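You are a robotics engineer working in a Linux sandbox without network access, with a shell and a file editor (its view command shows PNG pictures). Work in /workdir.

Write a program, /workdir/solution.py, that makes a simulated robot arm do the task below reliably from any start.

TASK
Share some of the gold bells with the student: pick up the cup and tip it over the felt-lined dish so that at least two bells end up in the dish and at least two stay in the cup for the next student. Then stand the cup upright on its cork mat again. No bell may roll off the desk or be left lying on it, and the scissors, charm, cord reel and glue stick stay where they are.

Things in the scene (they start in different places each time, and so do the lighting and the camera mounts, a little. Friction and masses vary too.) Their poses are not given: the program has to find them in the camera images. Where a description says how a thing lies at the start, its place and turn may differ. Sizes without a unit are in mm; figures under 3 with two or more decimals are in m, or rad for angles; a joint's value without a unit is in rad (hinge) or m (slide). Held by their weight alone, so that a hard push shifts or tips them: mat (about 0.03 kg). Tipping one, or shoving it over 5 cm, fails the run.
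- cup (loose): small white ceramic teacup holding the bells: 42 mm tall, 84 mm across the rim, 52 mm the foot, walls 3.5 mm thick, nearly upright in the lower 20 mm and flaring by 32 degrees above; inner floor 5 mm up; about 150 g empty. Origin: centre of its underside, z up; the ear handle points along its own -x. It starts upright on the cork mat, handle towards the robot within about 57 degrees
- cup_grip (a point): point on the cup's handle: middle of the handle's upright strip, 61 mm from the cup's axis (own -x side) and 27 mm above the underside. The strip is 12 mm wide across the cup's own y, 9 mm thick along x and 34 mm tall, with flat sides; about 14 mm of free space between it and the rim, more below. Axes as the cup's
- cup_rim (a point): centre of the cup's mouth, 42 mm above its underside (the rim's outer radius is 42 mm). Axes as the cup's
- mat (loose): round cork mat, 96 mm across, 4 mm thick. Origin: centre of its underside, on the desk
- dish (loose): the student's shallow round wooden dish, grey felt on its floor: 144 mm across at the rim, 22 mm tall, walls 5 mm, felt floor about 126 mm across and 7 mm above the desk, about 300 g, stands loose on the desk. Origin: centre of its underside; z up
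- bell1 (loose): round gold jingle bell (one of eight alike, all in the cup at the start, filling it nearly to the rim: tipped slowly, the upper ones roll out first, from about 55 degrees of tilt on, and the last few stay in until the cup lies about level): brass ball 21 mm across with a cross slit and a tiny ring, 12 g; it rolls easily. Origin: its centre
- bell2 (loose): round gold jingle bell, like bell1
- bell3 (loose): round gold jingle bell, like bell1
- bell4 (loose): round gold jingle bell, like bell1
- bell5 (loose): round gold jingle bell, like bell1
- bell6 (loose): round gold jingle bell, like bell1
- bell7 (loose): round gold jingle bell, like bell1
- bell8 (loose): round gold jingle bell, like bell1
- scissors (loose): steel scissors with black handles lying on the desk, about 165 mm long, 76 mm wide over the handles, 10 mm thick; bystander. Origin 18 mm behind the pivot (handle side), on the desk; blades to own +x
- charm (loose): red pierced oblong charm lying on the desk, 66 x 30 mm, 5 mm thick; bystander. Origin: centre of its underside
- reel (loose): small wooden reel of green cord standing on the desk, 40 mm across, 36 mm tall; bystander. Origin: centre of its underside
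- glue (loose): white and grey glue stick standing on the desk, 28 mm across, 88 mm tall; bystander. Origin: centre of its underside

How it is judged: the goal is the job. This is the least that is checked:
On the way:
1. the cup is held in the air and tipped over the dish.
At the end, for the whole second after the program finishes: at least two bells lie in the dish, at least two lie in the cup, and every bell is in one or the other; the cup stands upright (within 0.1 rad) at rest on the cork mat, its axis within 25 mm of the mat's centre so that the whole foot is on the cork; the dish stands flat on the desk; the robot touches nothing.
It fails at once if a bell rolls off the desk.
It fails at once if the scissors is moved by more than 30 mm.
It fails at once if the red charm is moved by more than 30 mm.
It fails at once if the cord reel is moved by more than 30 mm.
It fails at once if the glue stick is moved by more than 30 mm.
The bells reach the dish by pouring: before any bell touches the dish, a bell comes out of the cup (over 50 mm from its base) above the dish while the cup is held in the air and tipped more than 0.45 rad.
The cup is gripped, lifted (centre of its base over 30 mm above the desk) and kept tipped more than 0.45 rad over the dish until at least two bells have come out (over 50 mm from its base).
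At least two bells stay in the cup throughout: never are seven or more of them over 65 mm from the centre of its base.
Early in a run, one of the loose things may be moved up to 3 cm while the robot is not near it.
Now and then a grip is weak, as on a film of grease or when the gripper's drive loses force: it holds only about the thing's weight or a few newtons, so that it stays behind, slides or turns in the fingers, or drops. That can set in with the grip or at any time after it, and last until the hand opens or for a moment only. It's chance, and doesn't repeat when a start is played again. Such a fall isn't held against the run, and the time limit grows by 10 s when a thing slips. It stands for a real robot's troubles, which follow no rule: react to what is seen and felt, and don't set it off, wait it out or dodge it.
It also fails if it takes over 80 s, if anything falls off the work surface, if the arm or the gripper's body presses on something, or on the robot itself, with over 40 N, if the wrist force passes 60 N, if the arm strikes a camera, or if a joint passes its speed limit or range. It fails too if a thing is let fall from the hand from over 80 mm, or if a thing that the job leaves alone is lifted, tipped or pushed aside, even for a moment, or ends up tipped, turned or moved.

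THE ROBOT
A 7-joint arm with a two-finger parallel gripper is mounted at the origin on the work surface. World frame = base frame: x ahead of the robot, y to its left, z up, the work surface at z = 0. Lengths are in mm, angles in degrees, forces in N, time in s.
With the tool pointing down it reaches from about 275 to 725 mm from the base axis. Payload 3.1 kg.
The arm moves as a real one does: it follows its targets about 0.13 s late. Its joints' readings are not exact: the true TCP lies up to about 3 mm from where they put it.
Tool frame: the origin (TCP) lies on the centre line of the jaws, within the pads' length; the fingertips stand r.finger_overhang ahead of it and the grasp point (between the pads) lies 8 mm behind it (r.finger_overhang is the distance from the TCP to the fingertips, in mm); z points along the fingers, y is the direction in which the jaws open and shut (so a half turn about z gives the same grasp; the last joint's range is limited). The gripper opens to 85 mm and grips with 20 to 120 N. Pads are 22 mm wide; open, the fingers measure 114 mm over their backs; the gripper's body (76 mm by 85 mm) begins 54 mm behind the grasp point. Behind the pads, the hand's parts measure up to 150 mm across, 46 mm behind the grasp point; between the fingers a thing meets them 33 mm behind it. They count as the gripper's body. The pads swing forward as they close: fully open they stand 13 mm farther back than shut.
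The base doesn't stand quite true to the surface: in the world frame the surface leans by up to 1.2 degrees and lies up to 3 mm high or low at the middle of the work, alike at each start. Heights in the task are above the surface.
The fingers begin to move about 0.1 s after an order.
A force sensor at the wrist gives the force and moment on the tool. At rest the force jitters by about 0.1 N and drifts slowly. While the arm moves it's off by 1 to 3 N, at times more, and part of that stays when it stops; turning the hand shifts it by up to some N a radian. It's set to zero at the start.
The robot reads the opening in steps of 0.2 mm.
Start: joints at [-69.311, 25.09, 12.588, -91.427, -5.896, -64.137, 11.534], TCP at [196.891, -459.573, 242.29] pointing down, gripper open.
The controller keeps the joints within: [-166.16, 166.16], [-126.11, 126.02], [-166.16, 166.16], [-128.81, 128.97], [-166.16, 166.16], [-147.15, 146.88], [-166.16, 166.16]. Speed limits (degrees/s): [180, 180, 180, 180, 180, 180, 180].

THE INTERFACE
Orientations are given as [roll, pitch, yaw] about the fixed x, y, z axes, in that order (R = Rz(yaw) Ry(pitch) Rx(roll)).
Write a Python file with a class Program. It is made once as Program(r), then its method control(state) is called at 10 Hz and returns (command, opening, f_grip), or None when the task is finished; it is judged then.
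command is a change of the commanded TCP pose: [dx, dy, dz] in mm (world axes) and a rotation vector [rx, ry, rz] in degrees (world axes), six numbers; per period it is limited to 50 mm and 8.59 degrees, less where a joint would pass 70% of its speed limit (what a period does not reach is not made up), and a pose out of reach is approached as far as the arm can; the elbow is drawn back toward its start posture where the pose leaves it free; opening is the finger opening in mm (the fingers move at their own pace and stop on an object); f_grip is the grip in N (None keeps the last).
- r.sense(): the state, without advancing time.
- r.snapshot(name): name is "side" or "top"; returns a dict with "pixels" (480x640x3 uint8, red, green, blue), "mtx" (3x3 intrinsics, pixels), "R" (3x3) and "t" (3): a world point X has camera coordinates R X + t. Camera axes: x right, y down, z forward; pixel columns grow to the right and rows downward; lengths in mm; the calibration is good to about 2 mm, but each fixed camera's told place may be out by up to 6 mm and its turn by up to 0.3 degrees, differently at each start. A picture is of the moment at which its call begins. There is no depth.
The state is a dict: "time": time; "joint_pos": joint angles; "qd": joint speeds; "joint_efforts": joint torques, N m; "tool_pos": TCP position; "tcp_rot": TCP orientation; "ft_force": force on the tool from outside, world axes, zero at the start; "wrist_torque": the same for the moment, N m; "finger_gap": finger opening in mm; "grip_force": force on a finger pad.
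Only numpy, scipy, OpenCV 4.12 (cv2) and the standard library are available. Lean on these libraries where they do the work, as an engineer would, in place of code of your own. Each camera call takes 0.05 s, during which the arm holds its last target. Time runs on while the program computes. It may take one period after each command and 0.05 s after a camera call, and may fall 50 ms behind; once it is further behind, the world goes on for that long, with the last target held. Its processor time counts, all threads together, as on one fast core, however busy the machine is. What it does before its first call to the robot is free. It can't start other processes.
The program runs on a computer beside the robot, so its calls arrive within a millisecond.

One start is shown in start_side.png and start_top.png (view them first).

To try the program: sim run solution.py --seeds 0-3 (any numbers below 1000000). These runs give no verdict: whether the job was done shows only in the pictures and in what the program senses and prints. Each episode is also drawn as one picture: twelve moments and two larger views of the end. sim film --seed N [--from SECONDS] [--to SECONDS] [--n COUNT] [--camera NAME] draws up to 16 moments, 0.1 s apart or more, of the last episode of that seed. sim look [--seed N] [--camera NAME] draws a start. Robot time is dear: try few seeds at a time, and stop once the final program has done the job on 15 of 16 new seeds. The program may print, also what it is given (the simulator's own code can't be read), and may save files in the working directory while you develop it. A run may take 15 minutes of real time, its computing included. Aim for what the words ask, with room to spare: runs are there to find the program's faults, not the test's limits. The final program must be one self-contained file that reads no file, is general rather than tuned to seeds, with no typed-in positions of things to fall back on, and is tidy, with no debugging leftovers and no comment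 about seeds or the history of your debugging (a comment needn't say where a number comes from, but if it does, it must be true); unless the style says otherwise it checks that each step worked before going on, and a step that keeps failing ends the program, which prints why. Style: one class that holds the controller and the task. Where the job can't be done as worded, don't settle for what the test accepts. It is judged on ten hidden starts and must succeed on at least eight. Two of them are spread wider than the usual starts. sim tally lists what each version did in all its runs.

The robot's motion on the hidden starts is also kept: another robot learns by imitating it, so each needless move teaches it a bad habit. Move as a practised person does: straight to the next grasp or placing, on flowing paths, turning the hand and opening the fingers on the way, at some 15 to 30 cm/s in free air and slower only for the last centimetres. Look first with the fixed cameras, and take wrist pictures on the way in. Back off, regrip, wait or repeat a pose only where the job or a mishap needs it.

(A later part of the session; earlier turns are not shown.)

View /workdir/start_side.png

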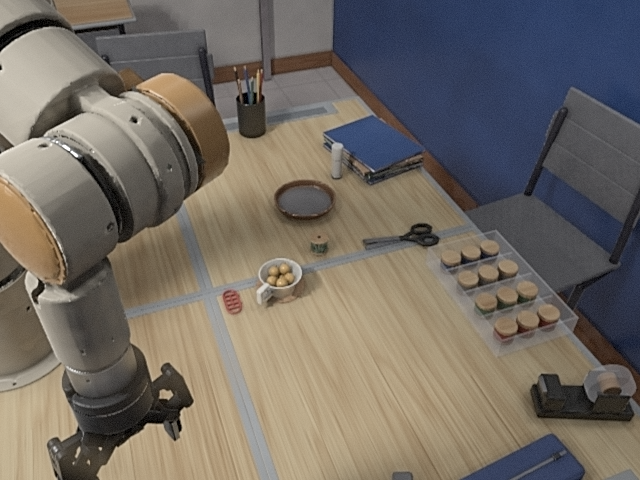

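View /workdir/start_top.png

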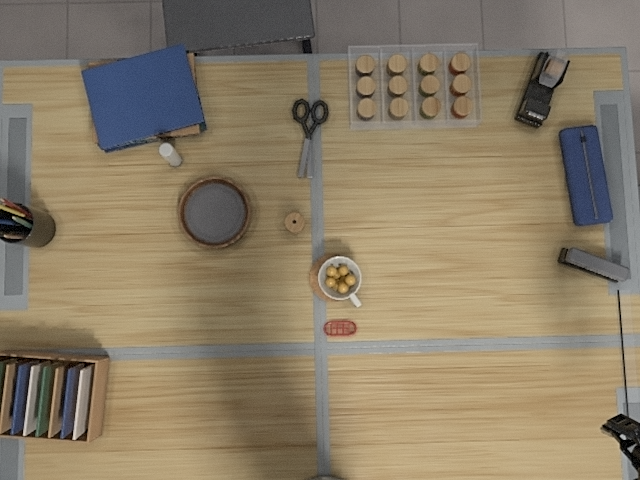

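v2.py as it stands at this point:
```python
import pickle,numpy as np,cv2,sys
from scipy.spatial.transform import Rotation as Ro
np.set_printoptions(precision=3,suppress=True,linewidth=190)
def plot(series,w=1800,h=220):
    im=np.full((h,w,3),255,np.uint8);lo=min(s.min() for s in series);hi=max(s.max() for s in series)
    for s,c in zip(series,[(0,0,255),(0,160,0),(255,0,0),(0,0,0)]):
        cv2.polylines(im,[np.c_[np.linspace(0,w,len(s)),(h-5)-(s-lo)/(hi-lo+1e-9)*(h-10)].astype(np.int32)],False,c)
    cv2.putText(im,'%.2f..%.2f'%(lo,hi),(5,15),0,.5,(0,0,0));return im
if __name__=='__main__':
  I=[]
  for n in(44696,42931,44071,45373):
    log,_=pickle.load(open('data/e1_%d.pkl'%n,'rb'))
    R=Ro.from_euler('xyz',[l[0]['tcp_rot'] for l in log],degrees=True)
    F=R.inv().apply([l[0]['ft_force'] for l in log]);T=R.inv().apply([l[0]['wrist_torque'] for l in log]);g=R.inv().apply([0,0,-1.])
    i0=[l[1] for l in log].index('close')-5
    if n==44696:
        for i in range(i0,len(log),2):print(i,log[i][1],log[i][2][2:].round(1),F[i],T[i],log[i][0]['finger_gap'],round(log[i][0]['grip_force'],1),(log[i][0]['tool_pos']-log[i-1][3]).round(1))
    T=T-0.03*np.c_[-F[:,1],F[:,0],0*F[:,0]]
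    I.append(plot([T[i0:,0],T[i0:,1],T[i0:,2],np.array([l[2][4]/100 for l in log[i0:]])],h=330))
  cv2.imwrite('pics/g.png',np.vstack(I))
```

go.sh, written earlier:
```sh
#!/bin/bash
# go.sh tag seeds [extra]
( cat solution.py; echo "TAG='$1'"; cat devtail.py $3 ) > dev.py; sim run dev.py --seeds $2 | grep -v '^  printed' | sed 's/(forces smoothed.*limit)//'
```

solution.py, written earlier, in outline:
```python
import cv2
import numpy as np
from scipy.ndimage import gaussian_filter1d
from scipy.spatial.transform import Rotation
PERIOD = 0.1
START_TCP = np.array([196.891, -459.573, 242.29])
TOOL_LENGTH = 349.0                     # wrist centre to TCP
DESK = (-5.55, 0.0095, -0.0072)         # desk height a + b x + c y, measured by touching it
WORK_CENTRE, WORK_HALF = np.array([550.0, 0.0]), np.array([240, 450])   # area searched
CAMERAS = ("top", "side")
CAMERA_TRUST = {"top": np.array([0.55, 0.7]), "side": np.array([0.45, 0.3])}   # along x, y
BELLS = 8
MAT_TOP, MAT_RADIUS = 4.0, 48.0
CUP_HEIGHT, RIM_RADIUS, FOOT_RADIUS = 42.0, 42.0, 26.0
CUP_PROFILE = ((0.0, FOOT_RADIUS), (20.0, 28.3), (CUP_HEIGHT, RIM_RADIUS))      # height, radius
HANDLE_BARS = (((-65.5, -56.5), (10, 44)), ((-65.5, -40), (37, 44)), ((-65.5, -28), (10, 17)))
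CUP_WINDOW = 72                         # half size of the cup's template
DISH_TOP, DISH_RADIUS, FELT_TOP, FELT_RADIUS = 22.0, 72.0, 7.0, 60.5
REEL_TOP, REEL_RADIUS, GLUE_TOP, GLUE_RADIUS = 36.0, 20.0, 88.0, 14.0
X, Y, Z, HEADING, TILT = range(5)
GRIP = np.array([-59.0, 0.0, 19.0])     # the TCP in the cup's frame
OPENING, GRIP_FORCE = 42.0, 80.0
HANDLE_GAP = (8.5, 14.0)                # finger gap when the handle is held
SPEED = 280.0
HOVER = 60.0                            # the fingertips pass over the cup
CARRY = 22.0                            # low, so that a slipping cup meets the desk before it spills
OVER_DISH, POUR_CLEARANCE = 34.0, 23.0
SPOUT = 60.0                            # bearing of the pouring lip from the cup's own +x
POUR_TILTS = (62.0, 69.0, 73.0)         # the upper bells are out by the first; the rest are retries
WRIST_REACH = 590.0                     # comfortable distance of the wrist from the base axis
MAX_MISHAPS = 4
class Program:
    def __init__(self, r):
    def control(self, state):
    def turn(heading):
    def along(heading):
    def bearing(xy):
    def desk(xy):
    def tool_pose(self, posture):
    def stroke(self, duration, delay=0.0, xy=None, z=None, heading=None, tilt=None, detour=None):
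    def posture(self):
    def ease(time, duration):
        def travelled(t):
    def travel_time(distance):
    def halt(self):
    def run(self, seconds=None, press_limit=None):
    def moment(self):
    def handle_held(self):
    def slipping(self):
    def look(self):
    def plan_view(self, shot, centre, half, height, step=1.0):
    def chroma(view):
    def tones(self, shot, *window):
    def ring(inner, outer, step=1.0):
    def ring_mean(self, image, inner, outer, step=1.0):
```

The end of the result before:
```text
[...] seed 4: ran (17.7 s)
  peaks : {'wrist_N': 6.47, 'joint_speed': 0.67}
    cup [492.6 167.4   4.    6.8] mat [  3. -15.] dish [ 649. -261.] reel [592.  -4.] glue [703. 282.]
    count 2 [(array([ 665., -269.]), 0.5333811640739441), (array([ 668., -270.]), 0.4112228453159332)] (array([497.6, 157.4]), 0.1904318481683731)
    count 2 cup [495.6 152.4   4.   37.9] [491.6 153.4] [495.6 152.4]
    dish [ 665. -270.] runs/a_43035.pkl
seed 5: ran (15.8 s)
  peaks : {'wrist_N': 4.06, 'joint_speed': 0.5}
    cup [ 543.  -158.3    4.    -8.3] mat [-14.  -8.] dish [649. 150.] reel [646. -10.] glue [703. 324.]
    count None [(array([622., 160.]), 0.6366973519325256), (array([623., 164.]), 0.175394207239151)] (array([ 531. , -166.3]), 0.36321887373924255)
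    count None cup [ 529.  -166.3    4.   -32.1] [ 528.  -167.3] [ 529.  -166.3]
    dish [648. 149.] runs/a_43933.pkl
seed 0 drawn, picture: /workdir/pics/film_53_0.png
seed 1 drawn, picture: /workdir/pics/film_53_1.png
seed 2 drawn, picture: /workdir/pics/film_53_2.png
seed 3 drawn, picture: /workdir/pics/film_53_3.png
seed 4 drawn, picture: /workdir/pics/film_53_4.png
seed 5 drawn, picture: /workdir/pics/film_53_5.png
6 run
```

```bash
cd /workdir; cat > rv.py <<'E'
from solution import *
import pickle,glob,sys,os
from v2 import plot
class R:
    def sense(s):return {'tcp_rot':[0,0,0]}
def load(f):
    log,pics,end,keep=pickle.load(open(f,'rb'));p=Program(R());p.__dict__.update(keep)
    for s in end:s['eye']=-s['R'].T@s['t']
    return p,log,pics,end
if __name__=='__main__':
  rows=[];pl=[]
  for f in sorted(sum([glob.glob('runs/%s*'%a) for a in sys.argv[1:]],[]),key=os.path.getmtime):
    p,log,pics,end=load(f)
    row=[p.plan_view(s,c,95,z,.8) for c,z in((p.dish,12),(p.mat,20)) for s in end]
    row=np.hstack([v.clip(0,255).astype(np.uint8)[::-1,::-1,::-1] for v in row]).copy();cv2.putText(row,f[5:-4],(2,14),0,.5,(0,0,255));rows.append(row)
    L=[l for l in log if l['tare'].any()] or log;m=np.array([l['m']-l['tare'] for l in L]);P=np.array([l['posture'] for l in L])
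    im=plot([np.clip(m[:,0],-.4,.4),np.clip(m[:,1],-.4,.4),P[:,2]/200,P[:,4]/200],w=950,h=237);cv2.putText(im,f[5:-4],(200,14),0,.5,(0,0,255));pl.append(im)
  for I,n in((rows,'f'),(pl,'g')):
    I+=[I[0]*0]*(len(I)%2);cv2.imwrite('pics/%s.png'%n,np.vstack([np.hstack(I[i:i+2]) for i in range(0,len(I),2)]))
E
python3 rv.py a_
```

View /workdir/pics/f.png

View /workdir/pics/g.png

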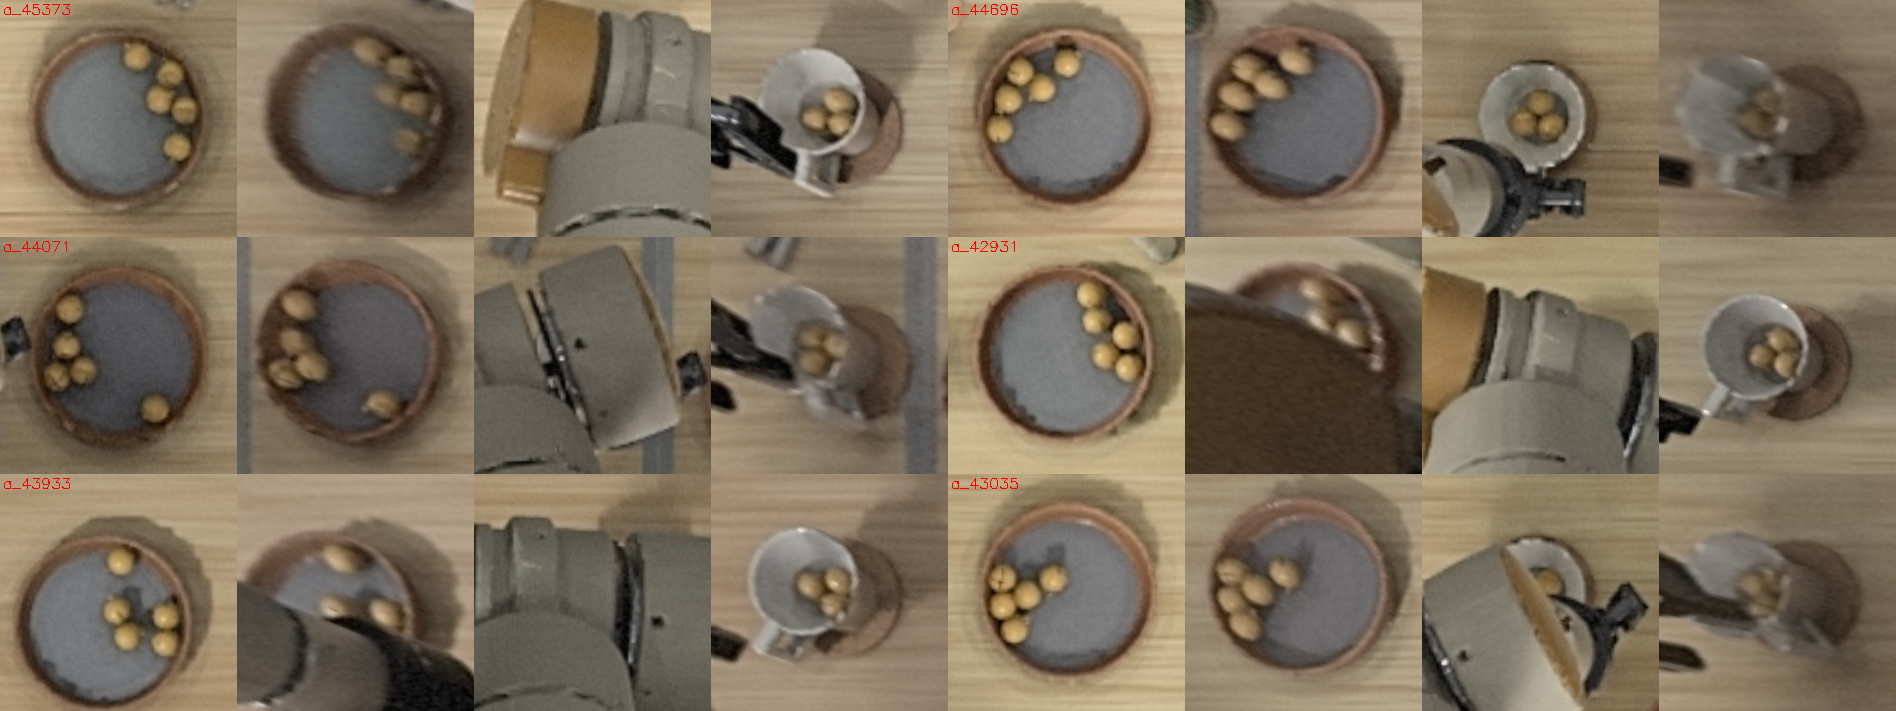

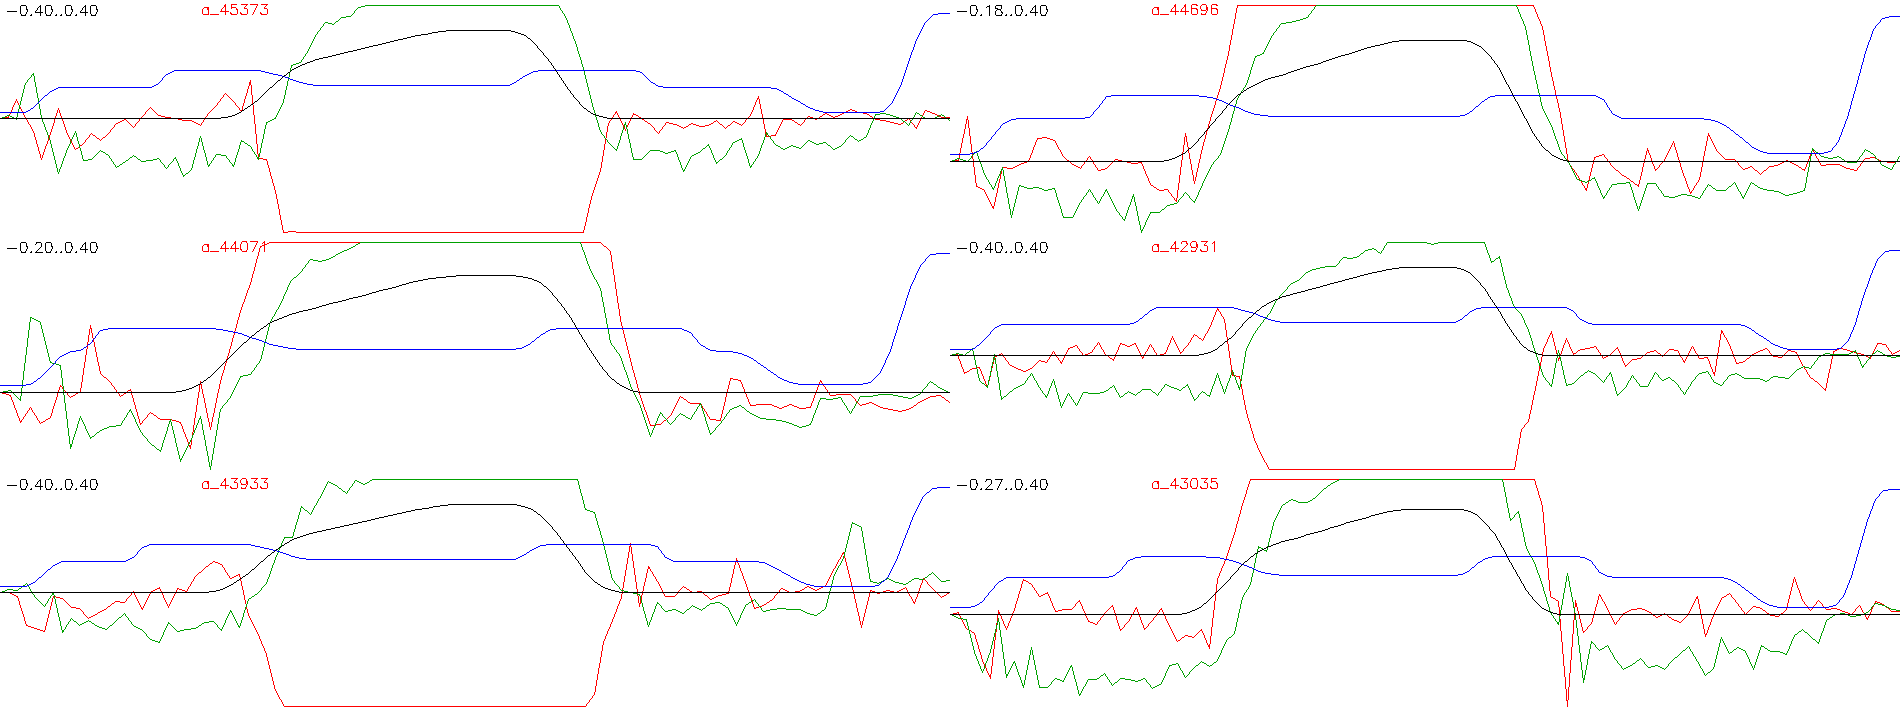

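```bash
cd /workdir; cat > ft2.py <<'E'
from rv import *
np.set_printoptions(precision=3,suppress=True,linewidth=190)
pl=[]
for f in sorted(glob.glob('runs/a_*')):
    p,log,pics,end=load(f);t=np.array([l['st']['time'] for l in log]);P=np.array([l['st']['tool_pos'] for l in log])/1000
    R=Rotation.from_euler('xyz',[l['st']['tcp_rot'] for l in log],degrees=True).inv()
    F=R.apply([l['st']['ft_force'] for l in log]);T=R.apply([l['st']['wrist_torque'] for l in log]);g=R.apply([0,0,-1.])
    P2=P-R.inv().apply([0,0,.06]);a=R.apply(np.gradient(np.gradient(P2,t,axis=0),t,axis=0))/9.81
    h=np.array([l['holding'] and l['posture'][2]>20 for l in log]);i0=np.argmax([l['tare'].any() for l in log])
    F=F-F[i0];T=T-T[i0];full=np.arange(len(t))<np.argmax([l['posture'][4]>52 for l in log])
    rot=lambda v:np.c_[-v[:,1],v[:,0]]
    cols=[rot(F),rot(g),rot(a),np.c_[0*t,-g[:,2]*full],np.c_[0*t,-g[:,2]*~full],rot(g)*full[:,None]]
    A=np.stack(cols,-1);x=np.linalg.lstsq(A[h].reshape(-1,len(cols)),T[h,:2].ravel(),rcond=None)[0];res=T[:,:2]-A@x
    print(f,x,res[h].std(0),np.abs(res[h]).max(0))
    res=T[:,:2]-A@[.031,1.15,-.9,.13,.10,.1]
    pl.append(plot([res[h,0],res[h,1],0*res[h,0],np.array([l['posture'][4] for l in log])[h]/500],w=950,h=300))
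cv2.imwrite('pics/g.png',np.vstack([np.hstack(pl[i:i+2]) for i in range(0,len(pl),2)]))
E
python3 ft2.py
```

View /workdir/pics/g.png

```text
runs/a_42931.pkl [ 0.018  1.127 -1.41   0.125  0.094  0.073] [0.03  0.024] [0.134 0.114]
runs/a_43035.pkl [ 0.042  1.281 -0.999  0.185  0.141  0.084] [0.039 0.04 ] [0.168 0.201]
runs/a_43933.pkl [ 0.04   1.104 -1.168  0.112  0.054  0.122] [0.036 0.028] [0.126 0.079]
runs/a_44071.pkl [ 0.015  1.202 -1.517  0.103  0.066  0.075] [0.033 0.027] [0.107 0.103]
runs/a_44696.pkl [ 0.036  1.155 -0.937  0.12   0.088  0.066] [0.03  0.022] [0.102 0.062]
runs/a_45373.pkl [ 0.037  1.278 -1.121  0.134  0.112  0.039] [0.03  0.028] [0.112 0.093]
```

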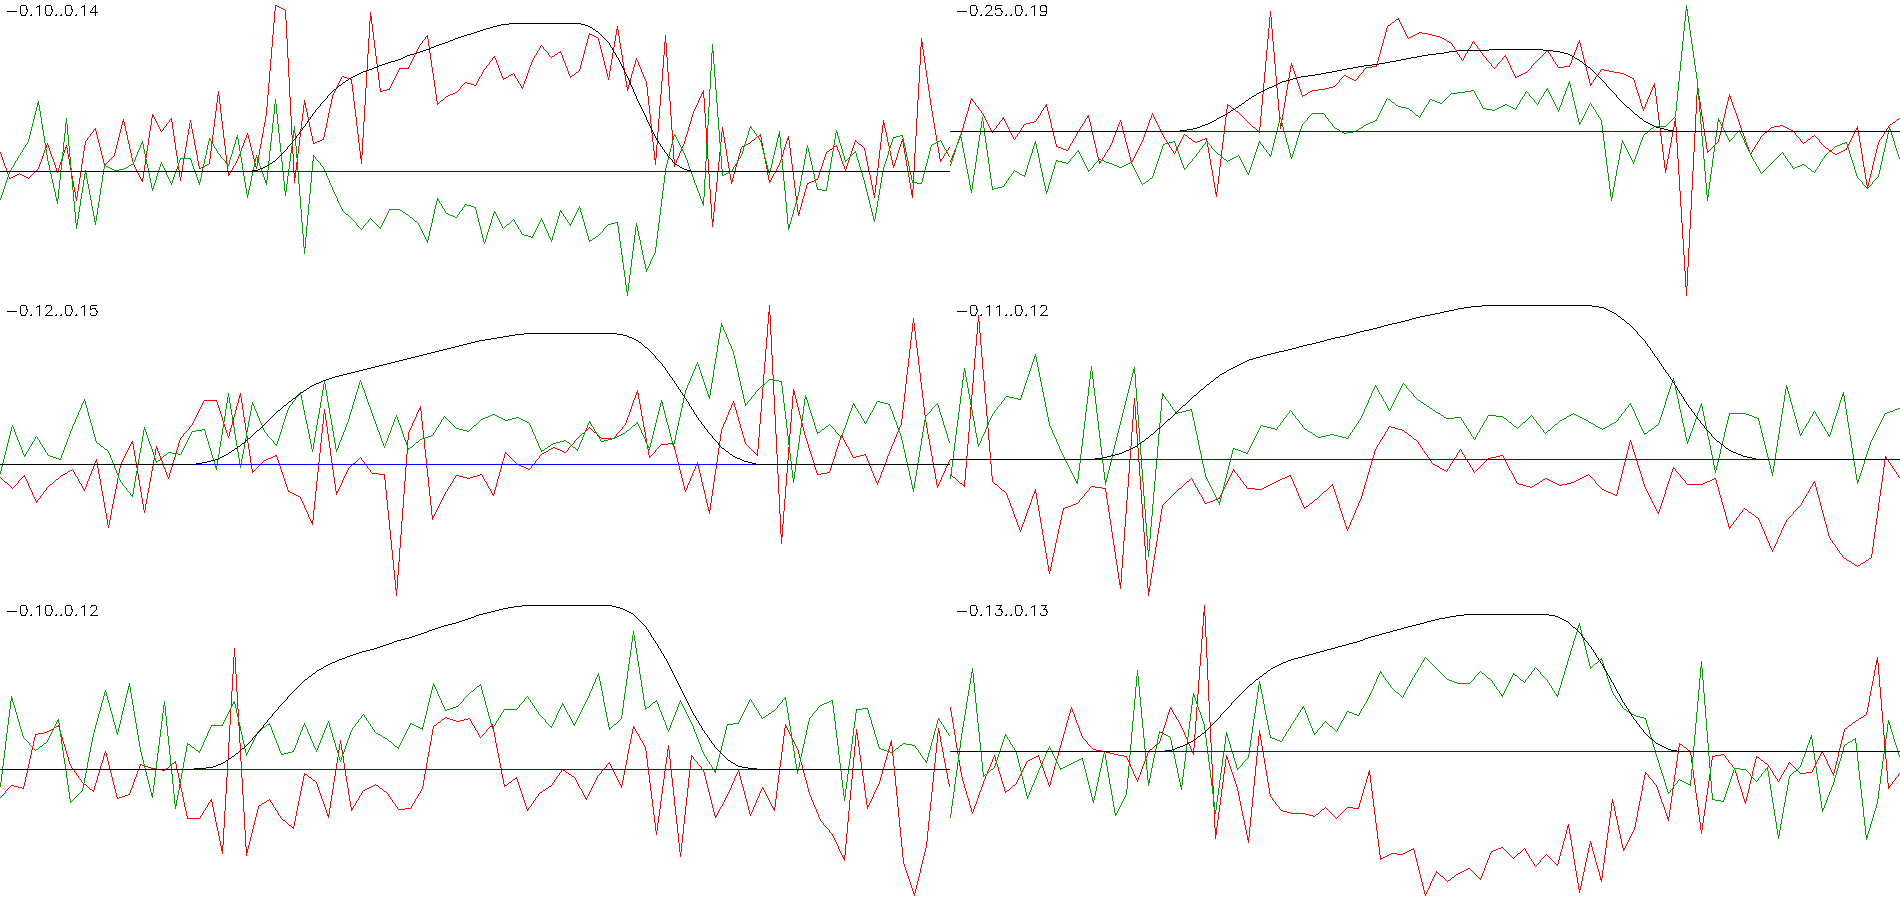

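```bash
cd /workdir; cat > inj0.py <<'E'
_B2=Program
class Program(_B2):
    t0=None
    def slipping(s): return False
    def inject(s,o):
        c=s.posture()
        if s.t0 is None and s.holding and WHEN(s,c): s.t0=s.clock; print('inject',s.state['time'],c)
        if s.t0 is not None:
            print(round(s.clock-s.t0,1),s.state['finger_gap'],round(s.state['grip_force'],1),(s.moment()-s.tare).round(2)*100,s.state['ft_force'],c)
            s.look() if round((s.clock-s.t0)*10)%3==0 else 0
            if s.clock>s.t0+1.45: s.steps=iter(())
            return o[0],11.9,20
        return o
E
for k in 'b1 True' 'b2 c[1]>-150' 'b3 c[4]>50'; do set -- $k; echo "WHEN=lambda s,c:$2" > w.py; ./go.sh $1 3 "w.py inj0.py"; done
cat > v3.py <<'E'
from rv import *
rows=[]
for a in sys.argv[1:]:
    p,log,pics,end=load(glob.glob('runs/%s_*'%a)[0]);row=[]
    for t,c,S in pics[-5:]:
        s=S[1];q=s['mtx']@(s['R']@[c[0],c[1],50]+s['t']);u,v=(q[:2]/q[2]).astype(int)
        row.append(cv2.resize(s['pixels'][v-60:v+60,u-60:u+60,::-1],None,fx=3,fy=3,interpolation=2))
    rows.append(np.hstack(row))
cv2.imwrite('pics/f.png',np.vstack(rows))
E
python3 v3.py b1 b2 b3
```

View /workdir/pics/f.png

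```text
seed 3: ran (7.2 s)
  peaks : {'wrist_N': 4.65, 'joint_speed': 0.24}
    cup [ 566.1 -273.7    4.    10.2] mat [9. 4.] dish [520. 165.] reel [596.  22.] glue [700. 249.]
    inject 3.6 [ 566.1 -273.7    4.6   10.2    0. ]
    0.0 10.759 77.7 [ 0. 12.] [-2.2  0.5  2.3] [ 566.1 -273.7    4.6   10.2    0. ]
    0.1 10.759 78.5 [-1.  8.] [-1.9  0.4  2.3] [ 566.1 -273.7    7.8   10.2    0. ]
    0.2 11.977 5.1 [-6. -7.] [-1.6 -0.1 -1.8] [ 566.1 -273.7   13.6   10.2    0. ]
    0.3 11.977 5.1 [-10.  -3.] [-0.7 -0.6 -2.2] [ 565.9 -272.9   19.1   10.2    0. ]
    0.4 11.977 4.9 [-3. -2.] [-0.2 -0.2 -2.6] [ 564.9 -269.1   21.7   10.     0. ]
    0.5 11.977 4.8 [-0. -8.] [-1.5 -0.1 -2. ] [ 562.7 -260.2   22.     9.7    0. ]
    0.6 11.977 4.7 [-15.   3.] [ 0.4 -1.6 -1.5] [ 559.1 -245.3   22.     9.1    0. ]
    0.7 11.977 5.7 [-28.  23.] [-0.2 -2.1  0.4] [ 554.  -224.7   22.     8.2    0. ]
    0.8 11.977 7.1 [-39.  16.] [-0.5 -2.5  1.7] [ 548.2 -199.8   22.     7.2    0. ]
    0.9 11.977 7.3 [-31.  16.] [-1.3 -1.8 -1.2] [ 542.2 -172.7   22.     6.1    0. ]
    1.0 11.977 4.3 [-15.   4.] [-0.3 -2.5 -2.7] [ 536.6 -145.3   22.     5.     0. ]
    1.1 11.977 4.5 [-15.  -1.] [-1.6 -3.  -1.6] [ 531.6 -117.9   22.     3.9    0. ]
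    1.2 11.977 4.5 [-11.   1.] [-2.1 -1.1 -1.3] [527.3 -90.4  22.    2.8   0. ]
    1.3 11.977 4.3 [-22.   0.] [-0.4 -2.6 -1.8] [523.8 -62.8  22.    1.7   0. ]
    1.4 11.977 4.4 [-14.  -1.] [-1.6 -1.7 -2.2] [521.  -35.2  22.    0.6   0. ]
    1.5 11.977 4.5 [-12.  -2.] [-1.6 -0.6 -1. ] [519.   -7.5  22.1  -0.5   0. ]
    dish [541. 158.] runs/b1_45373.pkl
seed 3 drawn, picture: /workdir/pics/film_54_3.png
1 run
seed 3: ran (8.2 s)
  peaks : {'wrist_N': 5.77, 'joint_speed': 0.24}
    cup [ 566.1 -273.7    4.    10.2] mat [9. 4.] dish [520. 165.] reel [596.  22.] glue [700. 249.]
    inject 4.6 [ 536.6 -145.3   22.     5.     0. ]
    0.0 10.759 77.7 [ -5. -13.] [-1.6  0.  -2.5] [ 536.6 -145.3   22.     5.     0. ]
    0.1 10.759 77.7 [-19.  -7.] [-0.5 -2.5 -3.8] [ 531.6 -117.9   22.     3.9    0. ]
    0.2 11.977 4.9 [-11.  -2.] [-1.7 -0.4 -2.7] [527.3 -90.4  22.    2.8   0. ]
    0.3 11.977 5.0 [-13.   4.] [-1.5 -1.7 -1.2] [523.8 -62.8  22.    1.7   0. ]
    0.4 11.977 4.4 [-21.   2.] [-0.9 -3.1 -2.4] [521.  -35.2  22.    0.6   0. ]
    0.5 11.977 4.4 [-15.  -4.] [-0.8 -1.5 -2.5] [519.   -7.5  22.1  -0.5   0. ]
    0.6 11.977 4.5 [-14.  -2.] [-1.4 -0.1 -0.5] [517.8  20.3  24.7  -1.6   0. ]
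    0.7 11.977 4.3 [-21.  -1.] [-0.6 -2.9 -2.3] [517.4  48.1  31.3  -2.7   0. ]
    0.8 11.977 4.4 [-12.   3.] [-1.2  0.4 -1.9] [517.6  76.   33.9  -3.8   0. ]
    0.9 11.977 4.3 [ -7. -11.] [-2.3 -0.4 -2.6] [518.3 103.9  34.   -4.9   0. ]
    1.0 11.977 3.9 [-18.  -2.] [-2.3 -2.3 -3.2] [519.6 131.5  34.   -6.    0. ]
    1.1 11.977 8.3 [-53. -20.] [-2.1 -4.7 -2.1] [521.  156.3  34.   -6.9   0. ]
    1.2 11.977 3.8 [-10. -15.] [-2.7 -1.5 -1.7] [522.2 176.3  34.   -7.7   0. ]
    1.3 11.977 3.8 [-2. 15.] [-0.5 -1.1 -0.7] [523.2 190.3  34.   -8.3   0.1]
    1.4 11.977 12.7 [-70.   6.] [-3.7 -3.1  2.7] [523.7 198.2  34.   -8.6   0.7]
    1.5 11.977 9.5 [-35.   4.] [-1.4 -1.   1.5] [523.9 201.3  34.   -8.7   2.2]
    dish [541. 158.] runs/b2_45373.pkl
seed 3 drawn, picture: /workdir/pics/film_55_3.png
1 run
seed 3: ran (11.4 s)
  peaks : {'wrist_N': 4.26, 'joint_speed': 0.35}
    cup [ 566.1 -273.7    4.    10.2] mat [9. 4.] dish [520. 165.] reel [596.  22.] glue [700. 249.]
    inject 7.8 [523.9 201.8  23.   -8.7  51.3]
    0.0 10.759 80.7 [-82.  43.] [-1.4 -1.1 -1.6] [523.9 201.8  23.   -8.7  51.3]
    0.1 10.759 80.7 [-89.  45.] [-1.4 -0.5 -1.4] [523.9 201.8  23.   -8.7  52.7]
    0.2 11.977 5.2 [-83.  41.] [-1.3  0.3 -1.3] [523.9 201.8  23.   -8.7  54.1]
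    0.3 11.977 5.2 [-88.  47.] [-1.4 -0.7 -1.8] [523.9 201.8  23.   -8.7  55.5]
    0.4 11.977 5.3 [-93.  49.] [-1.3 -1.3 -1.2] [523.9 201.8  23.   -8.7  56.9]
    0.5 11.977 5.2 [-88.  44.] [-1.4  0.1 -1.2] [523.9 201.8  23.   -8.7  58.3]
    0.6 11.977 5.3 [-95.  50.] [-0.8 -0.2 -1.4] [523.9 201.8  23.   -8.7  59.6]
    0.7 11.977 5.4 [-98.  52.] [-1.4 -0.4 -1.4] [523.9 201.8  23.   -8.7  60.6]
    0.8 11.977 5.3 [-92.  48.] [-1.1 -0.1 -1.5] [523.9 201.8  23.   -8.7  61.3]
    0.9 11.977 5.4 [-97.  52.] [-0.3 -0.9 -1.7] [523.9 201.8  23.   -8.7  61.8]
    1.0 11.977 5.4 [-98.  53.] [-1.1 -0.6 -1.5] [523.9 201.8  23.   -8.7  62. ]
    1.1 11.977 5.3 [-97.  53.] [-1.3 -0.3 -0.8] [523.9 201.8  23.   -8.7  62. ]
    1.2 11.977 5.3 [-98.  54.] [-1.2 -0.7 -1.3] [523.9 201.8  23.   -8.7  62. ]
    1.3 11.977 5.3 [-98.  53.] [-1.3 -0.6 -1.2] [523.9 201.8  23.   -8.7  62. ]
    1.4 11.977 5.3 [-98.  55.] [-1.5 -0.6 -1.4] [523.9 201.8  23.   -8.7  62. ]
    1.5 11.977 5.3 [-97.  53.] [-1.1 -0.5 -1.3] [523.9 201.8  23.   -8.7  62. ]
    dish [541. 158.] runs/b3_45373.pkl
seed 3 drawn, picture: /workdir/pics/film_56_3.png
1 run
```

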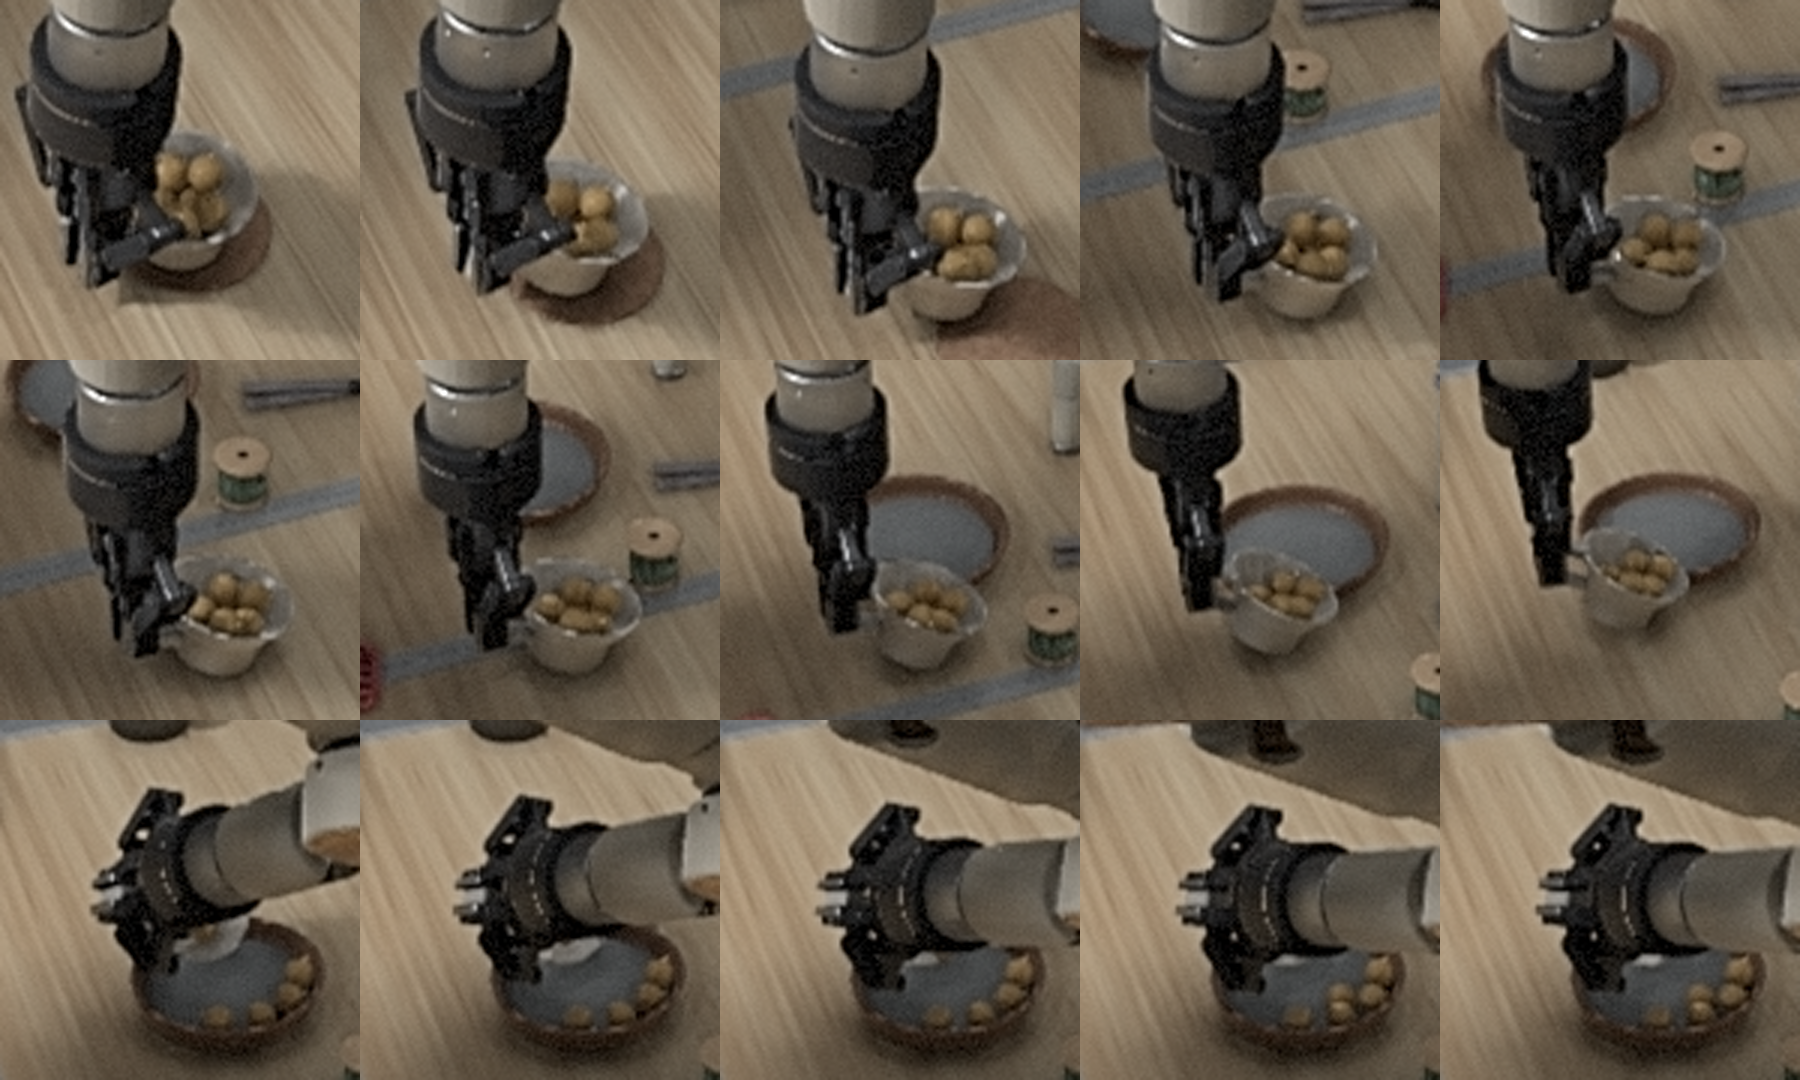

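```bash
cd /workdir; cat > ft3.py <<'E'
from rv import *
np.set_printoptions(precision=0,suppress=True,linewidth=220)
pl=[]
for f in sorted(sum([glob.glob('runs/%s*'%a) for a in sys.argv[1:]],[])):
    p,log,pics,end=load(f);t=np.array([l['st']['time'] for l in log]);S=np.array([l['sent'] for l in log])/1000
    R=Rotation.from_euler('xyz',[l['st']['tcp_rot'] for l in log],degrees=True).inv()
    m=np.array([l['m']-l['tare'] for l in log]);g=R.apply([0,0,-1.]);c=np.array([l['posture'] for l in log])
    a=np.zeros_like(S);a[3:]=(S[2:-1]-2*S[1:-2]+S[:-3])/.01/9.81;a=R.apply(a)
    h=np.array([l['holding'] for l in log]);h&=np.r_[0,0,c[:-2,2]]>15;full=np.arange(len(t))<(np.argmax(c[:,4]>54) or 999)
    rot=lambda v:np.c_[-v[:,1],v[:,0]]
    res=m-rot(g)*(1.17+.08*full[:,None])+rot(a)*.9+np.c_[0*t,g[:,2]*(.09+.035*full)]
    r=res[h];med=np.array([np.median(r[max(0,i-2):i+1],0) for i in range(len(r))]);n=np.linalg.norm(med,axis=1)
    b=np.zeros(2);hp=[]
    for x in med: hp.append(np.linalg.norm(x-b));b=b+.12*(x-b)
    hp=np.array(hp);up=c[h,4]<5
    print(f,'lift y',r[:6,1]*100,'max up %.3f all %.3f hp up %.3f all %.3f'%(n[2:][up[2:]].max(),n[2:].max(),hp[2:][up[2:]].max(),hp[2:].max()))
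    pl.append(plot([med[:,0],med[:,1],hp,c[h,4]/500],w=950,h=260))
pl+=[pl[0]*0]*(len(pl)%2)
cv2.imwrite('pics/g.png',np.vstack([np.hstack(pl[i:i+2]) for i in range(0,len(pl),2)]))
E
python3 ft3.py a_ b
```

View /workdir/pics/g.png

```text
runs/a_42931.pkl lift y [-1.  1.  2.  6.  1. -3.] max up 0.099 all 0.146 hp up 0.081 all 0.128
runs/a_43035.pkl lift y [ -2.  -9.   3. -10.  -9.  -6.] max up 0.121 all 0.139 hp up 0.158 all 0.158
runs/a_43933.pkl lift y [ 3.  1.  3.  0. -1.  2.] max up 0.100 all 0.100 hp up 0.081 all 0.081
runs/a_44071.pkl lift y [6. 2. 4. 4. 4. 8.] max up 0.123 all 0.123 hp up 0.084 all 0.084
runs/a_44696.pkl lift y [ 4.  3.  2.  1.  3. -3.] max up 0.106 all 0.106 hp up 0.083 all 0.083
runs/a_45373.pkl lift y [ 1.  8. -3. -3.  1. -0.] max up 0.095 all 0.149 hp up 0.114 all 0.114
runs/b1_45373.pkl lift y [ 4. 16. 35. 28. 28. 17.] max up 0.391 all 0.391 hp up 0.323 all 0.323
runs/b2_45373.pkl lift y [ 1.  8. -3. -3.  1. -0.] max up 0.596 all 0.596 hp up 0.425 all 0.425
runs/b3_45373.pkl lift y [ 1.  8. -3. -3.  1. -0.] max up 0.049 all 0.117 hp up 0.038 all 0.055
```

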